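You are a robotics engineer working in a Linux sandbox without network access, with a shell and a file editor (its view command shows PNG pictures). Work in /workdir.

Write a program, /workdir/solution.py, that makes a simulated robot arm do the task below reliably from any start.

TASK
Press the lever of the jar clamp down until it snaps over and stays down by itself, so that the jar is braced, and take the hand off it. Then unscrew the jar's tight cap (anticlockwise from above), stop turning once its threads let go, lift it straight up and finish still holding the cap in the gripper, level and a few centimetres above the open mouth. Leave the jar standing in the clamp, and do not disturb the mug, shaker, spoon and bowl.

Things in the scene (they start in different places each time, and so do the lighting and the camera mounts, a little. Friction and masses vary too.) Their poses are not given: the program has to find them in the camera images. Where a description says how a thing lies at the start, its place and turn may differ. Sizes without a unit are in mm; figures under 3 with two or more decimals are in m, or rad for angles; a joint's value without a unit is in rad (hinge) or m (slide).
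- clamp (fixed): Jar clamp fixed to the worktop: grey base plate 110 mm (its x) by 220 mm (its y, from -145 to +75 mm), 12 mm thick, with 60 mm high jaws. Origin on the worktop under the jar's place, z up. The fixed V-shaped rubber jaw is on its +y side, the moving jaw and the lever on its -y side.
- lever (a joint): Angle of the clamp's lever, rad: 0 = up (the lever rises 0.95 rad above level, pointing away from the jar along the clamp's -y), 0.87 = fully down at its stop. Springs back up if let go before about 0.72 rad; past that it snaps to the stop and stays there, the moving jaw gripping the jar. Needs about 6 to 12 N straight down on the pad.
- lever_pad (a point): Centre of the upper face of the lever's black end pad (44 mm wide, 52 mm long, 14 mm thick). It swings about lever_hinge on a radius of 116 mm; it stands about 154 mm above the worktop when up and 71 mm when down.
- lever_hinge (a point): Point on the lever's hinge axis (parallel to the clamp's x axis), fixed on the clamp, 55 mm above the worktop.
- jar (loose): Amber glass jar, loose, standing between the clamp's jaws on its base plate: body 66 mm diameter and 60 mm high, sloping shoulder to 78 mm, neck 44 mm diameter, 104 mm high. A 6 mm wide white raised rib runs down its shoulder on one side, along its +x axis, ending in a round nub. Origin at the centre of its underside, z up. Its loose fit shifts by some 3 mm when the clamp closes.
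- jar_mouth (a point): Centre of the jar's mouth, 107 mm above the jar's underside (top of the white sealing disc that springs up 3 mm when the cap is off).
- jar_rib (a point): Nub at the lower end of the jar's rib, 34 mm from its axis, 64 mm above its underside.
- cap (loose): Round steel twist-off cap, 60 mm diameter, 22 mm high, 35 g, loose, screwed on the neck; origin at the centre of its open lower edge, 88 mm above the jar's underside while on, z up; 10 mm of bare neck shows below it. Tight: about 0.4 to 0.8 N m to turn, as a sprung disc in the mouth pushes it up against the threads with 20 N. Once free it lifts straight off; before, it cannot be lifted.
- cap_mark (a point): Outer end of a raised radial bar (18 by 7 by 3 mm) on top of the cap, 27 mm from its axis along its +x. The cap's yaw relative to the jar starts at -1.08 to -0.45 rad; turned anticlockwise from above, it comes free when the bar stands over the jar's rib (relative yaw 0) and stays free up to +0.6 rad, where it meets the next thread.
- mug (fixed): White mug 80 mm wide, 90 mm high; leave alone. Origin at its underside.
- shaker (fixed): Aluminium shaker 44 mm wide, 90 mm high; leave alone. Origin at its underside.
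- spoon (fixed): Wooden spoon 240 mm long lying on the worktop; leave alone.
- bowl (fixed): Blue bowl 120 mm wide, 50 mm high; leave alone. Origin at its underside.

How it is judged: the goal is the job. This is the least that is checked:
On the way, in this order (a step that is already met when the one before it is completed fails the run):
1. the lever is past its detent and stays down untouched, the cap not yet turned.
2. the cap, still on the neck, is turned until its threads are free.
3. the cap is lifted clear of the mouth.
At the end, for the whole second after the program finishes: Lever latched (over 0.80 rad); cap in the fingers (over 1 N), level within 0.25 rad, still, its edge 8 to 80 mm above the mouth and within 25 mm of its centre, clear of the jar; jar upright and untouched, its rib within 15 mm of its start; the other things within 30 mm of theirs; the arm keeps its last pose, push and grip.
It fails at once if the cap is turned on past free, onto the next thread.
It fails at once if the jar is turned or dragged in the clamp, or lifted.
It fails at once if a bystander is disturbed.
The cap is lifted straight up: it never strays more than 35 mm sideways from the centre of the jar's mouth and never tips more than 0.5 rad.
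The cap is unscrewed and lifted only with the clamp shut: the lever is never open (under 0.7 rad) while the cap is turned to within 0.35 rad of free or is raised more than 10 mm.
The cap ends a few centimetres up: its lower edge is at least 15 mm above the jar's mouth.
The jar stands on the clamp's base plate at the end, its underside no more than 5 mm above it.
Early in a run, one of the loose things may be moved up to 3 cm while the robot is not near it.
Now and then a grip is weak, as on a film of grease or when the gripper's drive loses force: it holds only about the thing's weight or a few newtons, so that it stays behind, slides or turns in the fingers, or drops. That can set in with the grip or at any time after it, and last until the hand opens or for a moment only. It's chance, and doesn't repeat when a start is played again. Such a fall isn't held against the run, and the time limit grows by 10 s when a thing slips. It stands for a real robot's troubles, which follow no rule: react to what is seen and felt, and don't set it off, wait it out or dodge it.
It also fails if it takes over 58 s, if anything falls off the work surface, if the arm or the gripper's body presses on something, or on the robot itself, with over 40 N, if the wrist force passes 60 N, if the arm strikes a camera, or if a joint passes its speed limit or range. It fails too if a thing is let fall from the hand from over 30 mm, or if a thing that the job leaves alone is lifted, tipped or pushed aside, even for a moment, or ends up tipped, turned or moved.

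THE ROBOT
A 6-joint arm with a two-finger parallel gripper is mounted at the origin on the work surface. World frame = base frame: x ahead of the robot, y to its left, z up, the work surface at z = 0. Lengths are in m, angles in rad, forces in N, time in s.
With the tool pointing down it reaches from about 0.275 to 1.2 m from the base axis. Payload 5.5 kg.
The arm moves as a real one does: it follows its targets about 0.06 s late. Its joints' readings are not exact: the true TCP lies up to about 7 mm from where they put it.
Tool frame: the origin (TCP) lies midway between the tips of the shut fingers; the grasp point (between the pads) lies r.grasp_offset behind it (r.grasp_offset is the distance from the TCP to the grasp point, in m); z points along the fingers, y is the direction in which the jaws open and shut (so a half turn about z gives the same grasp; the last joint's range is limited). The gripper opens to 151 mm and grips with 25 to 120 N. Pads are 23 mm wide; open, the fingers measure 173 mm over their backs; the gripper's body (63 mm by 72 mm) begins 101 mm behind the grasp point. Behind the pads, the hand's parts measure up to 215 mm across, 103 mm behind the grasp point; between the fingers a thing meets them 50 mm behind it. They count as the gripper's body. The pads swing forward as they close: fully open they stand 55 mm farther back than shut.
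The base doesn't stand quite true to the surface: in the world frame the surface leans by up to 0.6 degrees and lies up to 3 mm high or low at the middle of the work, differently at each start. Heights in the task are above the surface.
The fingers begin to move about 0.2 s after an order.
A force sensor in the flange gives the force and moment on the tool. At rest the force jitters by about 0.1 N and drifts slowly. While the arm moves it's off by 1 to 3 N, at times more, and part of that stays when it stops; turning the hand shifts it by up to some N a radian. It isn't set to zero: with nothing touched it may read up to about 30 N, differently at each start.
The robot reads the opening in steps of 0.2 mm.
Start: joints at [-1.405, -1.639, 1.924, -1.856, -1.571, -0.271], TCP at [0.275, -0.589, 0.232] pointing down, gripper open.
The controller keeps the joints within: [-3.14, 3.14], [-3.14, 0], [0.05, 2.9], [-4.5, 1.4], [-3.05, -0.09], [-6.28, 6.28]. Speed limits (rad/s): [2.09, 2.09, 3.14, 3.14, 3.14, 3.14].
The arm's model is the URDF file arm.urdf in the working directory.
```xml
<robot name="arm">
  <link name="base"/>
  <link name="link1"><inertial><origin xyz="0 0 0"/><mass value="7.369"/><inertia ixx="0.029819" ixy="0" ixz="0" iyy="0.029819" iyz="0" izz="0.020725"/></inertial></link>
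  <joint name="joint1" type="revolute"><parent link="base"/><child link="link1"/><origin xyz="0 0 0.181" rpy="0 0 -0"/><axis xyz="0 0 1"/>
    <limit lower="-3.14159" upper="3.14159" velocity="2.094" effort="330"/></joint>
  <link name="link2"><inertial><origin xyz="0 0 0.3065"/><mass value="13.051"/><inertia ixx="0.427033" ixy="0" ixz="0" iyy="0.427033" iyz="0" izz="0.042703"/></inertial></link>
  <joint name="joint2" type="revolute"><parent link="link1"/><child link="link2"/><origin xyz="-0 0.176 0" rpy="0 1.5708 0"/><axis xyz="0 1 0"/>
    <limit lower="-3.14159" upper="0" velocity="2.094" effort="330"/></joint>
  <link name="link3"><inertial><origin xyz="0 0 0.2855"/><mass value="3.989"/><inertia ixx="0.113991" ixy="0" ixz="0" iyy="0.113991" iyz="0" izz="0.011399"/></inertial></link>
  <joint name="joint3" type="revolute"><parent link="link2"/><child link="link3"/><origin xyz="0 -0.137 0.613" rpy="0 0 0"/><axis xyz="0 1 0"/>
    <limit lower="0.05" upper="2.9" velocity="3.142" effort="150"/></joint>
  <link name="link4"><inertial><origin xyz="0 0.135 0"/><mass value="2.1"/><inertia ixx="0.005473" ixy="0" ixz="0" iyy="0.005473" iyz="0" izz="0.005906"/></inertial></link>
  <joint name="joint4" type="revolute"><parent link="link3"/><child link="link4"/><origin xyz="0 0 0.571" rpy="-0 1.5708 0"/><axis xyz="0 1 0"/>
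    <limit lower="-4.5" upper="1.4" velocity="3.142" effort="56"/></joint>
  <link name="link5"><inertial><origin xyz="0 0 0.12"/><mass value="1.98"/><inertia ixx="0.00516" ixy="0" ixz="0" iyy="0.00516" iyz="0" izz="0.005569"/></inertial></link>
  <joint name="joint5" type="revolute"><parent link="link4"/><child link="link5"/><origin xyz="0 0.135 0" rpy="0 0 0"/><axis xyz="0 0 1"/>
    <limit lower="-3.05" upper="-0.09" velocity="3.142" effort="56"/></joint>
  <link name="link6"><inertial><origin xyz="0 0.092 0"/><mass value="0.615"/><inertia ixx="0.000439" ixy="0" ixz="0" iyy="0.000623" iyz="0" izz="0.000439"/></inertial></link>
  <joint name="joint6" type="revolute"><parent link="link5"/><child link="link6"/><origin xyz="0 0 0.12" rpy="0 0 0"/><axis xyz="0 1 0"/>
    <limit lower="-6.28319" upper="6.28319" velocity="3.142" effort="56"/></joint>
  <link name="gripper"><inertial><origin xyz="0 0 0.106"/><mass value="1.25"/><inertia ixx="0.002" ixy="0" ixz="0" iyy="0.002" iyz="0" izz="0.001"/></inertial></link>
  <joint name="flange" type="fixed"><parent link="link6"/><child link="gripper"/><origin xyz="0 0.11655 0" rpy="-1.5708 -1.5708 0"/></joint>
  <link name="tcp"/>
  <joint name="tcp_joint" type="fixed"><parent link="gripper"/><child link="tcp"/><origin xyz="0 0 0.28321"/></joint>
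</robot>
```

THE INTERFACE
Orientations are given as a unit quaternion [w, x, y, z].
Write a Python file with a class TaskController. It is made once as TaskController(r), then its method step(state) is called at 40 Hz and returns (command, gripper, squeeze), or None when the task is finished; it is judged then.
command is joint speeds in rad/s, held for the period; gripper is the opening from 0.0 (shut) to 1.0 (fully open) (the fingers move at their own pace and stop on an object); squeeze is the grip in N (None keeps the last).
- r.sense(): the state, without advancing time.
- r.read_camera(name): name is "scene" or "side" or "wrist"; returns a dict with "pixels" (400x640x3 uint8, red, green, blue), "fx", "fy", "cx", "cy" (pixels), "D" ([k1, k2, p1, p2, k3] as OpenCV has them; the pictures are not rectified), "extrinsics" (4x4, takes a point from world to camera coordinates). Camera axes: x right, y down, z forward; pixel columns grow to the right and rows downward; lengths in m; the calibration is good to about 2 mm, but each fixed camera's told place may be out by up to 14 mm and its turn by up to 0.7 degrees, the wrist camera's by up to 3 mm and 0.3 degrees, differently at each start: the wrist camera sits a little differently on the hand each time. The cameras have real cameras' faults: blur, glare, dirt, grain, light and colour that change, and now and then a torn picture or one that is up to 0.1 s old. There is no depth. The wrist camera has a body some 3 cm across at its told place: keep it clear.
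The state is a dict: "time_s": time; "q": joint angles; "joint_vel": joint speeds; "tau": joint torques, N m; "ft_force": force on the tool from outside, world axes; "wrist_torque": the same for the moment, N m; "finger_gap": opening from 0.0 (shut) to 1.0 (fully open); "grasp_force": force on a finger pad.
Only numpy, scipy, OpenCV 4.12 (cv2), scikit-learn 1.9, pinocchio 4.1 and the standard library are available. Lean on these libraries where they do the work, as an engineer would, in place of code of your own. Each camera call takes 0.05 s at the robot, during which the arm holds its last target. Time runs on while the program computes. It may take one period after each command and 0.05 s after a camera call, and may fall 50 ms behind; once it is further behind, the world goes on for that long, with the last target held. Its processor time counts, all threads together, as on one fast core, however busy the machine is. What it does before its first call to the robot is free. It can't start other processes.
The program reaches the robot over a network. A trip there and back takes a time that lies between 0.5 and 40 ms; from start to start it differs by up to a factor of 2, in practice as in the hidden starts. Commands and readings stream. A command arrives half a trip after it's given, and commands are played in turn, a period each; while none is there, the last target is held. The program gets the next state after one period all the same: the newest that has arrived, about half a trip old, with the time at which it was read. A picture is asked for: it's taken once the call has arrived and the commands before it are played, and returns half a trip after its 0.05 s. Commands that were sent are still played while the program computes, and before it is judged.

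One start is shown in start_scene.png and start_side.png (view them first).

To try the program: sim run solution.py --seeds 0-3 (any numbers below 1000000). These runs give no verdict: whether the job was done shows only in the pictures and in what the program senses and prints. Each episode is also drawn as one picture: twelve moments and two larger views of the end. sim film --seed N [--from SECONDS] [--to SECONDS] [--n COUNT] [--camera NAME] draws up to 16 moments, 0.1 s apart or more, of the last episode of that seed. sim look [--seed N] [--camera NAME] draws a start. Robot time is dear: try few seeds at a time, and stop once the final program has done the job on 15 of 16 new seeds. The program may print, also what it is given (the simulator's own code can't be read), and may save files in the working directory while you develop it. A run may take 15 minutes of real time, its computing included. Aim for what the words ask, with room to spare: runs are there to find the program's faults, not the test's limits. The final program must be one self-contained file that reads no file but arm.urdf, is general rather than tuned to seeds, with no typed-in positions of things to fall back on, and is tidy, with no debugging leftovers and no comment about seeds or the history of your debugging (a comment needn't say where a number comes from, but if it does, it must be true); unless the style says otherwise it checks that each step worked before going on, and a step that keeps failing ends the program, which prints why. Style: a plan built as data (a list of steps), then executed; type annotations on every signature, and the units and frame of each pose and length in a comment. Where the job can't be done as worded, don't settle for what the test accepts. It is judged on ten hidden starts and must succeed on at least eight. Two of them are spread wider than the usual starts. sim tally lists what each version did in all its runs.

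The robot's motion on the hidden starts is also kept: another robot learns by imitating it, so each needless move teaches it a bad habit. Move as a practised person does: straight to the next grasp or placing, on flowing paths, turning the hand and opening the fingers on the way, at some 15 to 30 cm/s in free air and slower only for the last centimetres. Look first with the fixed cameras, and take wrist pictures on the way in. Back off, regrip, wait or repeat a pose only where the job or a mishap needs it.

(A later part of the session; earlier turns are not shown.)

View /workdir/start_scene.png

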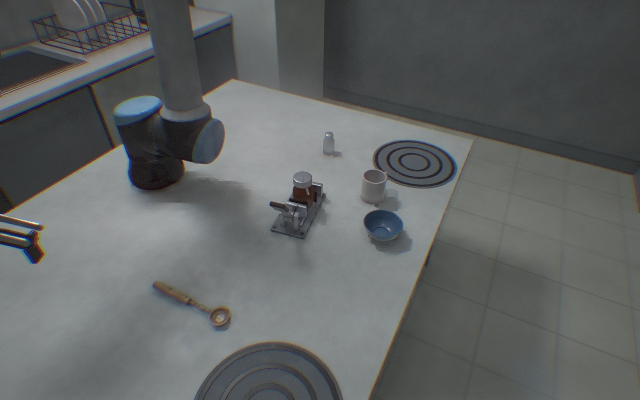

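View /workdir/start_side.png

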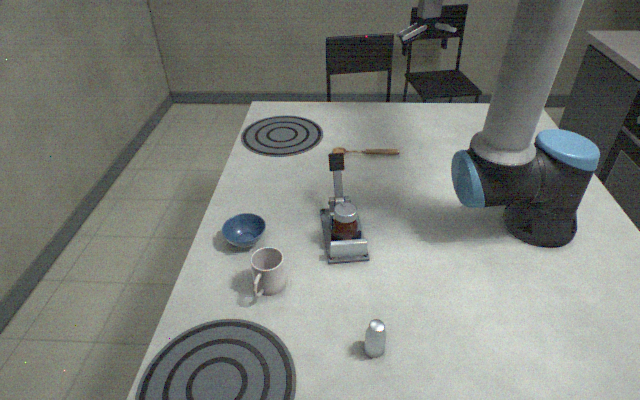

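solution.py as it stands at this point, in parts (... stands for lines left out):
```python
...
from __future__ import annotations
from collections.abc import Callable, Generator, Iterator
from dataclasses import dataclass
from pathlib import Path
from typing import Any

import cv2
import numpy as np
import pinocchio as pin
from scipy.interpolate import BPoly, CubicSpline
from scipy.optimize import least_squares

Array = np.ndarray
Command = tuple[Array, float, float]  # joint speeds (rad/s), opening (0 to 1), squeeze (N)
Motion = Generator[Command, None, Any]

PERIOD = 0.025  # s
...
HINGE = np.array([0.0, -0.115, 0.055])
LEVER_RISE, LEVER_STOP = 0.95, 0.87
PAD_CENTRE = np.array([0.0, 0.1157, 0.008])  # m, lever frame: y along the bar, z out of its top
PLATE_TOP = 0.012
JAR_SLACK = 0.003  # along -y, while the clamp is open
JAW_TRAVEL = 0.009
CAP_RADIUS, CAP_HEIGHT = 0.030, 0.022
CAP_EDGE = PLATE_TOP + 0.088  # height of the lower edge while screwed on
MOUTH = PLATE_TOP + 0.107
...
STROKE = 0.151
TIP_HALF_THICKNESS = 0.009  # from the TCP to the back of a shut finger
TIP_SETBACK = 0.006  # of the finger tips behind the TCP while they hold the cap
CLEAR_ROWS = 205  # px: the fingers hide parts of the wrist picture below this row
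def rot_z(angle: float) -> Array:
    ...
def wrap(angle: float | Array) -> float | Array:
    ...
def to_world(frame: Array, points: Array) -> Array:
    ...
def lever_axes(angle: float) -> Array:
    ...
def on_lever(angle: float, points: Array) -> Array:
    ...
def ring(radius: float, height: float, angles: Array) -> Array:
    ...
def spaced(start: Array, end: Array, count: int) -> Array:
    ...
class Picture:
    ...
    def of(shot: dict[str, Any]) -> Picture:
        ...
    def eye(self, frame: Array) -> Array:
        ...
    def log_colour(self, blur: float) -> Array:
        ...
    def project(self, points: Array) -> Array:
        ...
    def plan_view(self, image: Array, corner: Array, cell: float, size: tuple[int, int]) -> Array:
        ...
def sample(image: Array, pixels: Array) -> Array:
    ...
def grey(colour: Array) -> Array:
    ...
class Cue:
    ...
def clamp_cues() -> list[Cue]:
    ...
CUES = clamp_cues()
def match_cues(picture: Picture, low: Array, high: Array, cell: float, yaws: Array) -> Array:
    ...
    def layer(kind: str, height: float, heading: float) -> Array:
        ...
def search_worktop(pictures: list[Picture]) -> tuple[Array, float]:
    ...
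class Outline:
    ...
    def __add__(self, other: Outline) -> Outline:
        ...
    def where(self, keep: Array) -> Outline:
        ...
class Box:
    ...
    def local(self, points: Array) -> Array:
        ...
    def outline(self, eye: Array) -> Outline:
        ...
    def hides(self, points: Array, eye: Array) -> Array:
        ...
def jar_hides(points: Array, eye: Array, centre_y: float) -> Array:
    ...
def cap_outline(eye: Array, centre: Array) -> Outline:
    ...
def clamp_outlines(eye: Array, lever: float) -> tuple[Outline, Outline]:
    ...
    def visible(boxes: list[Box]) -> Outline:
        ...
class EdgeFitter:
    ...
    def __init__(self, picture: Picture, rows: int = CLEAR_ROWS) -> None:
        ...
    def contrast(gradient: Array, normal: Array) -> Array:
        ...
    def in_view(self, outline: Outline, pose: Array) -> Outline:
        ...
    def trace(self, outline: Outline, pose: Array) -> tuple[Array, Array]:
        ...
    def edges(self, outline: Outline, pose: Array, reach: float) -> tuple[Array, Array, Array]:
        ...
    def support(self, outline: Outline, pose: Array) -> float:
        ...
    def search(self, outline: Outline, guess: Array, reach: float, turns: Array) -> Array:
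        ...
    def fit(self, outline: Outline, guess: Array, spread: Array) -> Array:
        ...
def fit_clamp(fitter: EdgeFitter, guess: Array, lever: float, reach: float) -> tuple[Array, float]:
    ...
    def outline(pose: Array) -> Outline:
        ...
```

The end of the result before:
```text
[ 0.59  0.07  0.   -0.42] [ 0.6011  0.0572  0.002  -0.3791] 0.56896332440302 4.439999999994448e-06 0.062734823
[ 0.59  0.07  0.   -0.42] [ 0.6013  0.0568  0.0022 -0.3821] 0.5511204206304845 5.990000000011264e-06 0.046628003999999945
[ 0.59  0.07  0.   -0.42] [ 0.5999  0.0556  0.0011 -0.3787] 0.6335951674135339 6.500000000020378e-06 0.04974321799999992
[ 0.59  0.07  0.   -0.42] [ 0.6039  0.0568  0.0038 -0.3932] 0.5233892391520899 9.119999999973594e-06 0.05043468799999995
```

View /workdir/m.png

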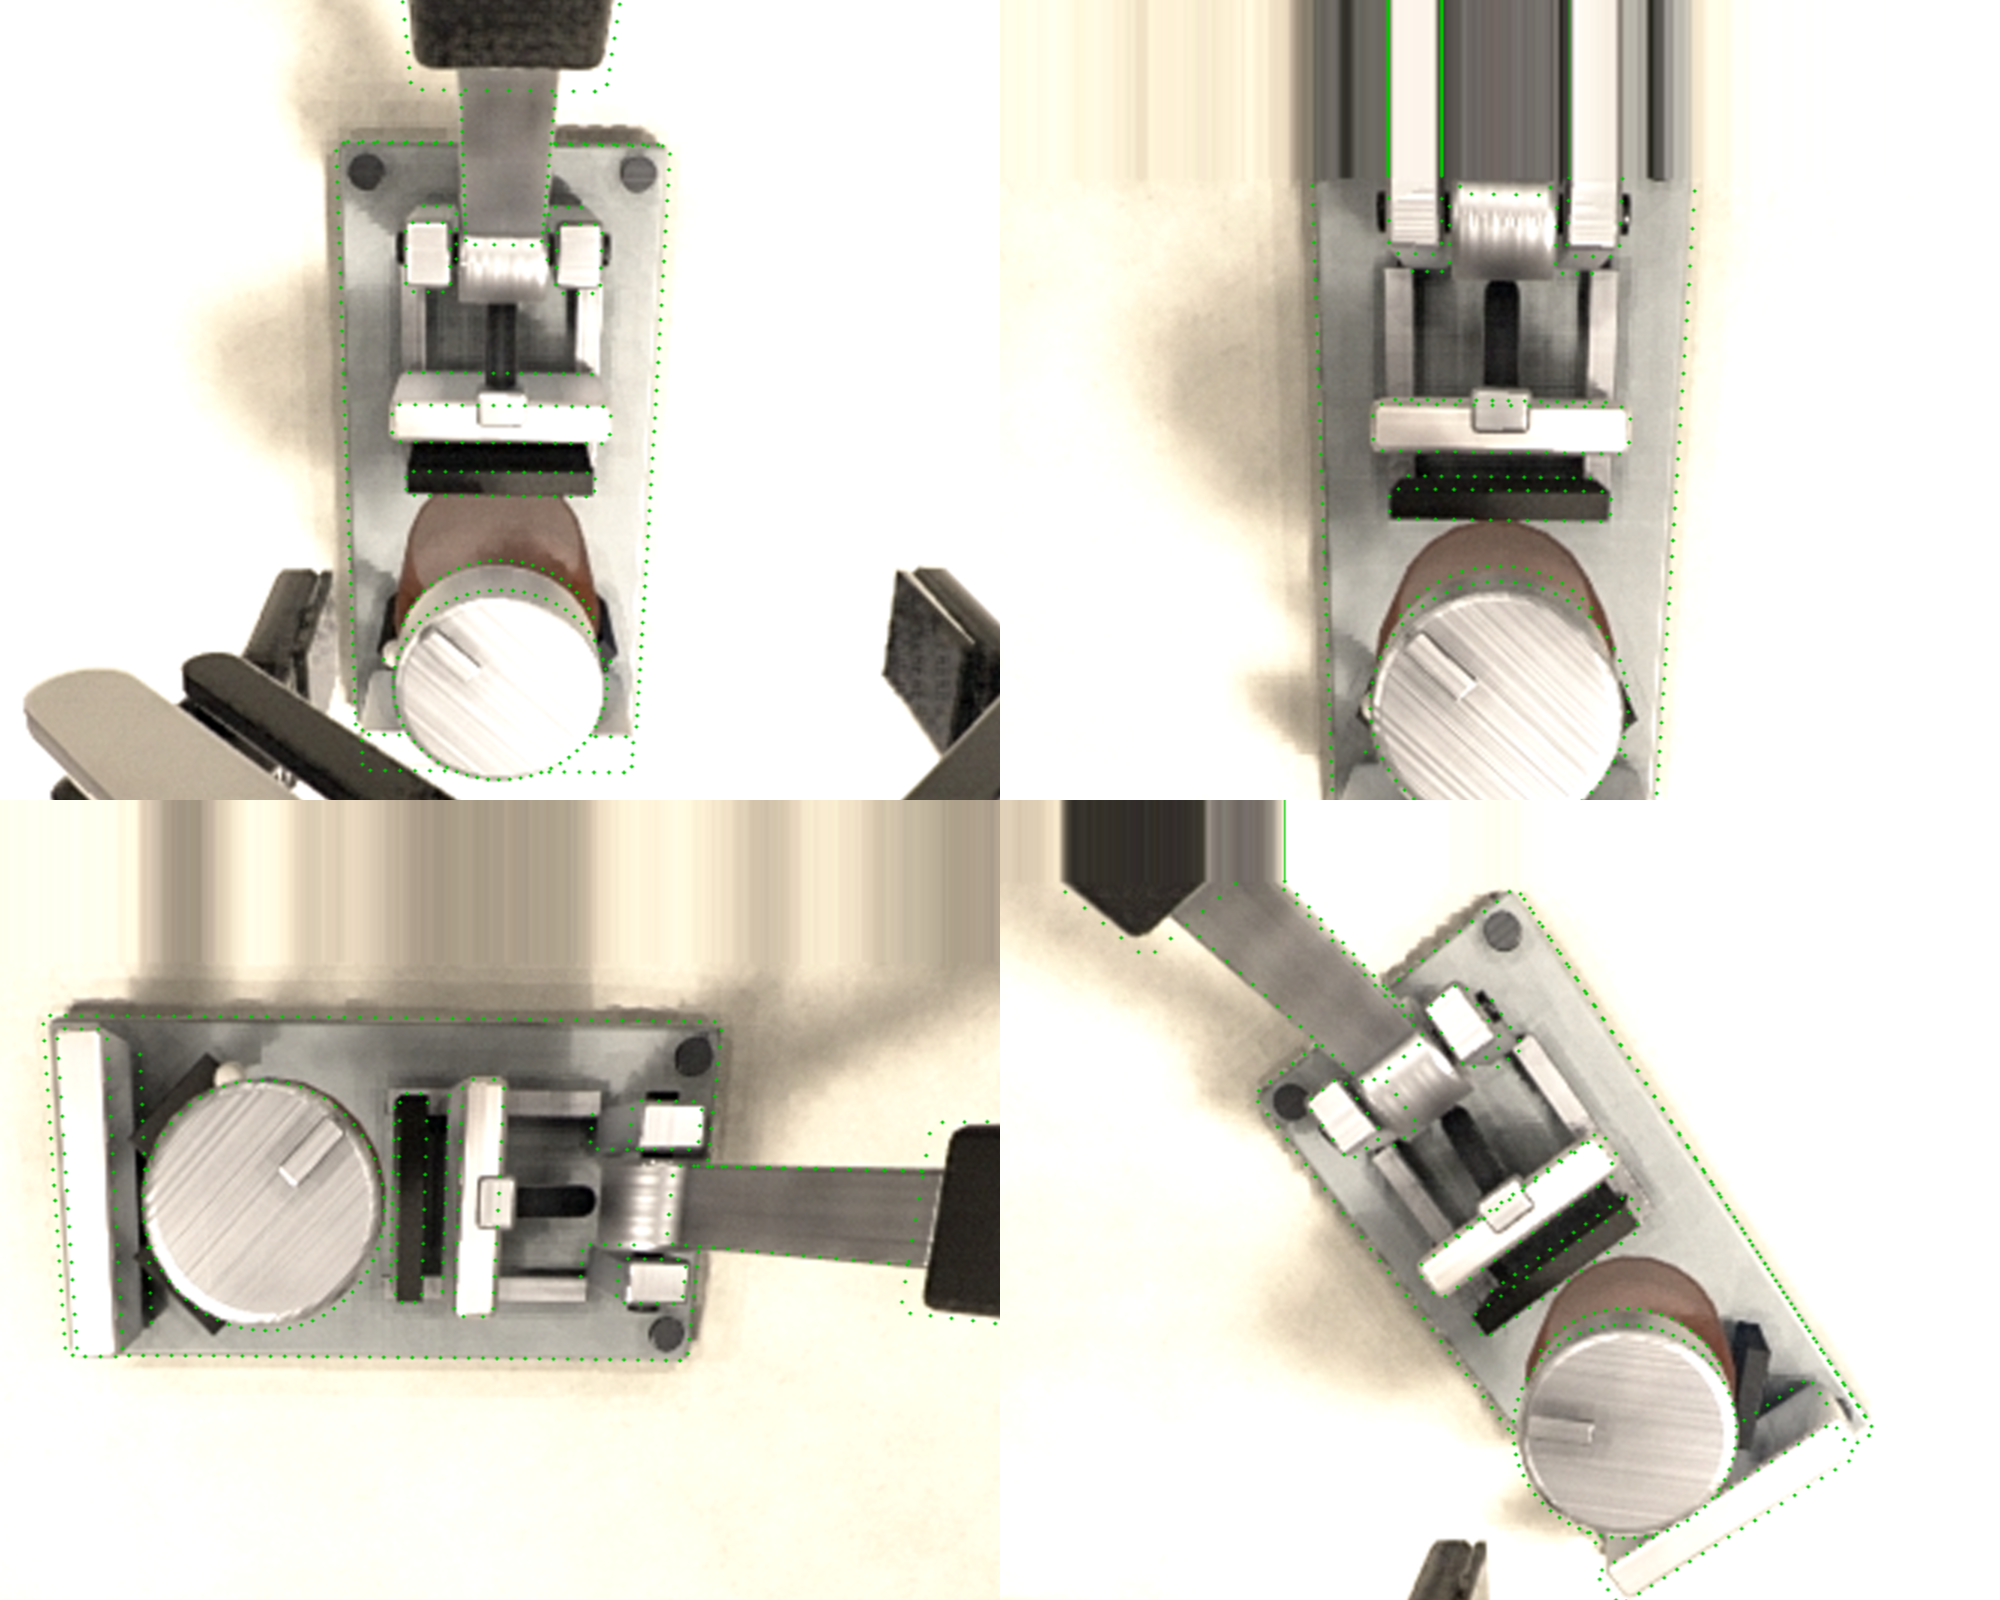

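```bash
cd /workdir; cp solution.py part1.py; cat >> solution.py <<'E'


# ---------------------------------------------------------------- the rib and the bar

AZIMUTHS = np.arange(-np.pi, np.pi, np.pi / 90)


def rib_evidence(picture: Picture, jar: Array, rows: int) -> Array:
    """For each of AZIMUTHS about the jar's world pose, how much paler the shoulder is than beside it."""
    eye = picture.eye(jar)
    image = picture.log_colour(0.7)[..., 2]
    evidence = np.zeros(len(AZIMUTHS))
    for radius, height in ((0.0355, 0.064), (0.034, 0.066), (0.0315, 0.069), (0.029, 0.073)):  # m, jar frame
        points = ring(radius, PLATE_TOP + height, AZIMUTHS)
        pixels = picture.project(to_world(jar, points))
        paleness = sample(image, pixels[None])[0]
        beside = np.maximum(np.roll(paleness, 6), np.roll(paleness, -6))
        seen = ~jar_hides(points, eye, 0.0) & (pixels[:, 1] < rows)
        evidence += seen * np.clip(paleness - beside, -0.2, 0.8)
    return np.convolve(np.tile(evidence, 3), np.ones(3) / 3, "same")[len(AZIMUTHS):2 * len(AZIMUTHS)]


def bar_heading(picture: Picture, top: Array) -> tuple[float, float]:
    """The world heading, up to a half turn, of the bar and the brushing that runs along it on the
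    cap whose top is centred at `top` (m, world frame), and how far it stands out from others."""
    cell, size = 0.0005, 128
    patch = picture.plan_view(grey(picture.log_colour(0.3)), top - (cell * size / 2, cell * size / 2, 0), cell,
                              (size, size))
    x, y = np.meshgrid(*[(np.arange(size) - size / 2) * cell] * 2)
    level = np.median(patch[np.hypot(x, y) < 0.02])
    finger = cv2.dilate((patch < level - 0.6).astype(np.float32), np.ones((11, 11), np.uint8))
    window = np.clip((0.027 - np.hypot(x, y)) / 0.005, 0, 1) * np.clip(1 - 2 * cv2.blur(finger, (7, 7)), 0, 1)
    detail = np.clip(patch - cv2.GaussianBlur(patch, (0, 0), 3), -0.1, 0.1) * window
    power = np.abs(np.fft.fftshift(np.fft.fft2(detail, (2 * size, 2 * size)))).astype(np.float32) ** 2
    headings = np.arange(180) * np.pi / 180
    rays = size + np.arange(12, 70)[None, :, None] * ring(1.0, 0.0, headings + np.pi / 2)[:, None, :2]
    energy = sample(power, rays).sum(1)
    return float(headings[energy.argmax()]), float(energy.max() / (np.median(energy) + 1e-3))


# ---------------------------------------------------------------- the arm

class Arm:
    """Turns hand poses (world frame) into joint speeds, and keeps the force sensor's zero."""

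    SPEED_LIMITS = 0.85 * np.array([2.09, 2.09, 3.14, 3.14, 3.14, 3.14])  # rad/s
    ACCELERATION = 0.8  # m/s^2

    def __init__(self) -> None:
        self.model = pin.buildModelFromUrdf(str(Path(__file__).with_name("arm.urdf")))
        self.data = self.model.createData()
        self.tcp = self.model.getFrameId("tcp")
        self.state: dict[str, Any] = {}
        self.joints = np.zeros(6)  # the target, rad
        self.pose = np.zeros(4)  # the target, world frame
        self.velocity = np.zeros(3)  # of the target, m/s, world frame
        self.opening, self.squeeze = 1.0, 40.0
        self.idle_yaws: list[float] = []
        self.idle_wrenches: list[Array] = []
        self.zero, self.zero_yaw, self.turning_bias = np.zeros(4), 0.0, 0j

    def update(self, state: dict[str, Any]) -> None:
        if not self.state:
            self.joints = np.array(state["q"], float)
            self.pose = self.pose_at(self.joints)
        self.state = state

    def pose_at(self, joints: Array) -> Array:
        pin.framesForwardKinematics(self.model, self.data, joints)
        frame = self.data.oMf[self.tcp]
        return np.append(frame.translation, np.arctan2(frame.rotation[1, 0], frame.rotation[0, 0]))

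    @property
    def yaw(self) -> float:
        """The hand's measured yaw, on the same turn as its target."""
        return self.pose[3] + wrap(self.pose_at(self.state["q"])[3] - self.pose[3])

    @property
    def gap(self) -> float:
        """Between the pads, m."""
        return self.state["finger_gap"] * STROKE

    def raw_wrench(self) -> Array:
        return np.append(self.state["ft_force"], self.state["wrist_torque"][2])

    def note_idle(self) -> None:
        """Record the sensor's reading while the hand touches nothing."""
        self.idle_yaws.append(self.yaw)
        self.idle_wrenches.append(self.raw_wrench())

    def tare(self) -> None:
        """Zero the sensor on its latest idle readings, and fit the part of its bias that turns with the hand."""
        wrenches, turn = np.array(self.idle_wrenches), np.exp(1j * np.array(self.idle_yaws))
        turn -= turn.mean()
        self.turning_bias = np.vdot(turn, wrenches[:, 0] + 1j * wrenches[:, 1]) / (np.vdot(turn, turn).real + 0.3)
        self.zero, self.zero_yaw = wrenches[-4:].mean(0), self.idle_yaws[-1]

    def wrench(self) -> Array:
        """Force on the hand (N) and moment about z (N m), world axes."""
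        shift = self.turning_bias * (np.exp(1j * self.yaw) - np.exp(1j * self.zero_yaw))
        return self.raw_wrench() - self.zero - (shift.real, shift.imag, 0.0, 0.0)

    def command(self, pose: Array) -> Command:
        """One period's command that takes the target to this world pose."""
        goal = pin.SE3(rot_z(pose[3]) @ np.diag([1.0, -1.0, -1.0]), pose[:3].copy())
        joints = self.joints.copy()
        for _ in range(3):
            pin.framesForwardKinematics(self.model, self.data, joints)
            error = pin.log6(self.data.oMf[self.tcp].actInv(goal)).vector
            joints += np.linalg.solve(pin.computeFrameJacobian(self.model, self.data, joints, self.tcp), error)
        speeds = (joints - self.joints) / PERIOD
        speeds /= max(1.0, np.abs(speeds / self.SPEED_LIMITS).max())
        self.joints += speeds * PERIOD
        self.velocity, self.pose = (pose[:3] - self.pose[:3]) / PERIOD, pose.copy()
        return speeds, self.opening, self.squeeze

    def path(self, points: Array, yaw: float, speed: float, end_speed: float = 0.0) -> Array:
        """World poses, one a period, on a smooth curve that goes on from the present motion, is
        drawn towards `points` (m, world frame) and ends on the last of them. Speeds in m/s."""
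        start, start_speed = self.pose[:3], float(np.linalg.norm(self.velocity))
        lead = [start + 0.1 * self.velocity] if start_speed > 0.02 else []
        controls = np.vstack([start, *lead, points])
        degree = min(3, len(controls) - 1)
        knots = np.pad(np.linspace(0, 1, len(controls) - degree + 1), degree, "edge")
        curve, u = BSpline(knots, controls, degree), np.linspace(0, 1, 400)
        places, slopes = curve(u), curve(u, 1)
        steps = np.linalg.norm(np.diff(places, axis=0), axis=1) + 1e-9
        reach = 2 * self.ACCELERATION * np.append(0, np.cumsum(steps))
        bend = np.linalg.norm(np.cross(slopes, curve(u, 2)), axis=1) / (np.linalg.norm(slopes, axis=1) ** 3 + 1e-12)
        squares = np.minimum(speed ** 2, self.ACCELERATION / (bend + 1e-6))
        squares[0], squares[-1] = start_speed ** 2, end_speed ** 2
        squares = reach + np.minimum.accumulate(squares - reach)
        squares = np.minimum.accumulate((squares + reach)[::-1])[::-1] - reach
        speeds = np.sqrt(np.maximum(squares, 1e-8))
        times = np.append(0, np.cumsum(2 * steps / (speeds[1:] + speeds[:-1])))
        turn = yaw - self.pose[3]
        share = np.linspace(0, 1, int(np.ceil(max(times[-1], abs(turn) / 1.2) / PERIOD)) + 1)[1:]
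        return np.column_stack([*(np.interp(share * times[-1], times, axis) for axis in places.T),
                                self.pose[3] + turn * share ** 2 * (3 - 2 * share)])

    def glide(self, points: Array, yaw: float, speed: float, end_speed: float = 0.0) -> Motion:
        """Follow a path through free air."""
        for pose in self.path(points, yaw, speed, end_speed):
            self.note_idle()
            yield self.command(pose)

    def brake(self) -> Motion:
        while np.linalg.norm(self.velocity) > 0.002:
            yield self.command(self.pose + np.append(0.5 * self.velocity * PERIOD, 0.0))

    def hold(self, duration: float) -> Motion:
        for _ in range(round(duration / PERIOD)):
            yield self.command(self.pose)

    def yield_to_force(self, turn_rate: float = 0.0) -> Command:
        """One period of giving way to the force on the hand, while turning at `turn_rate` (rad/s)."""
        force = self.wrench()[:3]
        drift = GIVE * (force - np.clip(force, -1.5, 1.5))
        return self.command(self.pose + PERIOD * np.append(np.clip(drift, -0.015, 0.015), turn_rate))


# ---------------------------------------------------------------- the job

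GIVE = np.array([2.0e-4, 2.0e-4, 1.0e-4])  # m/s per N, world axes
TRAVEL_SPEED, LOOK_SPEED, PRESS_SPEED = 0.30, 0.07, 0.11  # m/s
GRIP_TURN = -0.4  # of the hand from the clamp's x axis as it takes the cap, rad
GRIP_HEIGHT = CAP_EDGE - 0.003 - TIP_SETBACK  # of the TCP, m, clamp frame
LOOK_HEIGHT = 0.150  # of the TCP over the jar, m, clamp frame
WIDE_OPEN, SQUEEZE = 0.088 / STROKE, 70.0
CAP_ROWS = 265  # px: with the fingers apart, the cap is seen above this row


class StepFailed(Exception):
    """A step's check did not hold; the message says what was found."""


class Job:
    """The steps, and what they have found out so far."""

    def __init__(self, robot: Any, arm: Arm) -> None:
        self.robot, self.arm = robot, arm
        self.clamp = np.zeros(4)  # world pose
        self.cap = np.zeros(4)  # world pose of the clamp frame, shifted to lie under the cap
        self.rib_votes = np.zeros(len(AZIMUTHS))

    def look(self, camera: str) -> Picture:
        return Picture.of(self.robot.read_camera(camera))

    def tip_on_pad(self, angle: float) -> Array:
        """Where the TCP is (m, clamp frame) when the back of a finger tip is on the pad's centre."""
        return on_lever(angle, PAD_CENTRE) + (0.0, TIP_HALF_THICKNESS, 0.0)

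    def find_clamp(self) -> Motion:
        self.clamp, score = search_worktop([self.look("scene"), self.look("side")])
        self.clamp[3] = self.arm.pose[3] + wrap(self.clamp[3] - self.arm.pose[3])
        print("coarse", self.clamp, score)
        yield from ()

    def reach_lever(self) -> Motion:
        arm = self.arm
        arm.opening = 0.0
        over_pad = to_world(self.clamp, self.tip_on_pad(0.0) + (0.0, 0.0, 0.055))
        way = (over_pad - arm.pose[:3]) * (1, 1, 0)
        way /= max(np.linalg.norm(way), 0.1)
        yield from arm.glide([over_pad - 0.06 * way + (0, 0, 0.035), over_pad - 0.012 * way], self.clamp[3],
                             TRAVEL_SPEED, LOOK_SPEED)
        picture = self.look("wrist")
        self.clamp, support = fit_clamp(EdgeFitter(picture), self.clamp, 0.0, 0.04)
        self.rib_votes += rib_evidence(picture, self.clamp - np.append(rot_z(self.clamp[3])[:, 1] * JAR_SLACK, 0), CLEAR_ROWS)
        print("look1", self.clamp, support)

    def press_lever(self) -> Motion:
        arm = self.arm
        arm.tare()
        arc = [self.tip_on_pad(0.0) + (0.0, 0.0, 0.03), *map(self.tip_on_pad, np.linspace(0.0, 0.80, 7))]
        for pose in arm.path(to_world(self.clamp, arc), self.clamp[3], PRESS_SPEED):
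            if np.linalg.norm(arm.wrench()[:3]) > 30:
                raise StepFailed("the lever is blocked")
            yield arm.command(pose)
        yield from arm.hold(0.15)

    def reach_cap(self) -> Motion:
        arm = self.arm
        way = [arm.pose[:3] + (0, 0, 0.07), *to_world(self.clamp, [(0, -0.1, LOOK_HEIGHT + 0.025), (0, 0, LOOK_HEIGHT + 0.025), (0, 0, LOOK_HEIGHT)])]
        arm.opening = WIDE_OPEN
        yield from arm.glide(way, self.clamp[3] + GRIP_TURN, TRAVEL_SPEED, LOOK_SPEED)
        picture = self.look("wrist")
        self.clamp, support = fit_clamp(EdgeFitter(picture, CAP_ROWS), self.clamp, LEVER_STOP, 0.016)
        self.rib_votes += rib_evidence(picture, self.clamp, CAP_ROWS)
        self.rib = self.clamp[3] + AZIMUTHS[self.rib_votes.argmax()]
        bar, sure = bar_heading(picture, to_world(self.clamp, (0, 0, CAP_EDGE + CAP_HEIGHT)))
        self.relative = (bar - self.rib + 1.9) % np.pi - 1.9
        print("look2", self.clamp, support, AZIMUTHS[self.rib_votes.argmax()], self.rib_votes.max(), self.relative, sure)

    def grip_cap(self) -> Motion:
        arm = self.arm
        yield from arm.glide(to_world(self.clamp, [(0, 0, 0.13), (0, 0, GRIP_HEIGHT)]), arm.pose[3], 0.12)
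        arm.opening, arm.squeeze = 0.0, SQUEEZE
        for _ in range(6):
            arm.note_idle()
            yield arm.command(arm.pose)
        self.look("wrist")
        arm.tare()
        for _ in range(40):
            yield arm.yield_to_force()

    def unscrew(self) -> Motion:
        arm = self.arm
        goal, rate = arm.pose[3] - self.relative + 0.25, 0.0
        while arm.pose[3] < goal - 1e-3:
            rate = min(rate + 3 * PERIOD, 0.7, np.sqrt(4 * (goal - arm.pose[3])))
            yield arm.yield_to_force(rate)
        for _ in range(8):
            yield arm.yield_to_force()
        self.look("wrist")

    def lift(self) -> Motion:
        arm = self.arm
        for pose in arm.path([arm.pose[:3] + (0, 0, 0.06)], arm.pose[3], 0.1):
            if arm.wrench()[2] < -12:
                raise StepFailed("the cap is still caught")
            yield arm.command(pose)
        yield from arm.hold(0.2)
        self.look("wrist")


class TaskController:
    def __init__(self, r: Any) -> None:
        cv2.setNumThreads(1)
        self.arm = Arm()
        self.job = Job(r, self.arm)
        self.motion = self.execute()

    def step(self, state: dict[str, Any]) -> Command | None:
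        self.arm.update(state)
        return next(self.motion, None)

    def execute(self) -> Motion:
        j = self.job
        for f in (j.find_clamp, j.reach_lever, j.press_lever, j.reach_cap, j.grip_cap, j.unscrew, j.lift):
            try:
                yield from f()
            except StepFailed as e:
                print(e)
                return
E
sed -i 's/import BPoly, CubicSpline/import BSpline/' solution.py
cat > dev.py <<'E'
import sys,pickle,time,numpy as np
sys.path.insert(0,'/workdir')
import solution as S
np.set_printoptions(precision=4,suppress=True,linewidth=150)
class Spy:
    def __init__(s,r,o): s.r,s.o=r,o
    def read_camera(s,n):
        c=s.r.read_camera(n);j=s.o.c.job
        s.o.pics.append(dict(c,name=n,t=s.o.c.arm.state['time_s'],clamp=j.clamp.copy(),cap=j.cap.copy(),pose=s.o.c.arm.pose.copy(),caller=sys._getframe(2).f_code.co_name));return c
class TaskController:
    def __init__(s,r):
        s.pics=[];s.log=[];s.c=S.TaskController(Spy(r,s))
    def step(s,st):
        t=time.process_time();out=s.c.step(st);a=s.c.arm
        s.log.append(dict(st,pose=a.pose.copy(),w=a.wrench(),cpu=time.process_time()-t,cmd=out,meas=a.pose_at(st['q'])))
        if out is None:
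            n=f'/workdir/data/r_{time.time_ns()//1000%10**11}.pkl';print(n)
            pickle.dump(dict(pics=s.pics,log=s.log),open(n,'wb'))
        return out
E
cat > plot.py <<'E'
import sys,pickle,cv2,numpy as np
def chart(t,ys,names,W=1500,H=190):
    im=np.full((H,W,3),255,np.uint8);ys=np.array(ys);lo,hi=ys.min(),ys.max()+1e-9
    X=lambda a:(50+(a-t[0])/(t[-1]-t[0])*(W-60));Y=lambda a:H-12-(a-lo)/(hi-lo)*(H-24)
    for k in np.arange(np.ceil(t[0]*2)/2,t[-1],.5):cv2.line(im,(int(X(k)),0),(int(X(k)),H),(225,)*3);cv2.putText(im,f'{k:g}',(int(X(k)),H-2),0,.35,(0,0,0))
    for v in np.linspace(lo,hi,5):cv2.putText(im,f'{v:.3g}',(0,int(Y(v))+4),0,.4,(0,0,0));cv2.line(im,(50,int(Y(v))),(W,int(Y(v))),(235,)*3)
    if lo<0<hi:cv2.line(im,(50,int(Y(0))),(W,int(Y(0))),(150,)*3)
    for i,(y,n) in enumerate(zip(ys,names)):
        c=[(0,0,220),(0,150,0),(220,0,0),(0,0,0)][i];cv2.polylines(im,[np.c_[X(t),Y(y)].astype(np.int32)],False,c,1,cv2.LINE_AA);cv2.putText(im,n,(60+i*90,14),0,.5,c)
    return im
def plot(f,t0=0,t1=99):
    d=pickle.load(open(f,'rb'));L=[l for l in d['log'] if t0<=l['time_s']<=t1];g=lambda k:np.array([l[k] for l in L]);t=g('time_s');w=g('w');m=g('meas')
    return np.vstack([chart(t,w[:,:3].T,['fx','fy','fz']),chart(t,[w[:,3]],['mz']),chart(t,[g('finger_gap')*151,g('grasp_force')],['gap','grip']),chart(t,((m[:,:3]-m[-1,:3]*[1,1,0])*1000).T,['x','y','z']),chart(t,[m[:,3]],['yaw']),chart(t[1:],[np.linalg.norm(np.diff(m[:,:3],axis=0),axis=1)/np.maximum(np.diff(t),.01),g('cpu')[1:]],['speed','cpu'])])
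if __name__=='__main__':
    cv2.imwrite('m.png',plot(sys.argv[1],*map(float,sys.argv[2:])))
    d=pickle.load(open(sys.argv[1],'rb'));im=[p['pixels'][...,::-1] for p in d['pics'][2:]]
    im+=[im[0]*0]*(-len(im)%3);cv2.imwrite('w.png',np.vstack([np.hstack(im[i:i+3]) for i in range(0,len(im),3)]))
E
sim run dev.py --seeds 0; python plot.py $(ls -t data/r_*|head -1)
```

View /workdir/m.png

View /workdir/w.png

```text
seed 0: ran (12.03 s, 0.15 s of it while the program computed)
  peaks (forces smoothed over 0.04 s; joint_speed as a share of its limit): {'wrist_N': 14.1, 'joint_speed': 0.32}
  printed:
    coarse [ 0.595   0.075   0.     -0.3491] 3.657663345336914
    look1 [ 0.598   0.0553  0.0009 -0.3762] 0.47449279192610827
    look2 [ 0.5995  0.0555  0.0026 -0.378 ] 0.48600547251817067 0.34906585039887084 2.8883646130561824 -1.122967150146033 76.35350799560547
    /workdir/data/r_22118192466.pkl
seed 0 drawn, picture: /workdir/pics/film_14_0.png
1 run
```

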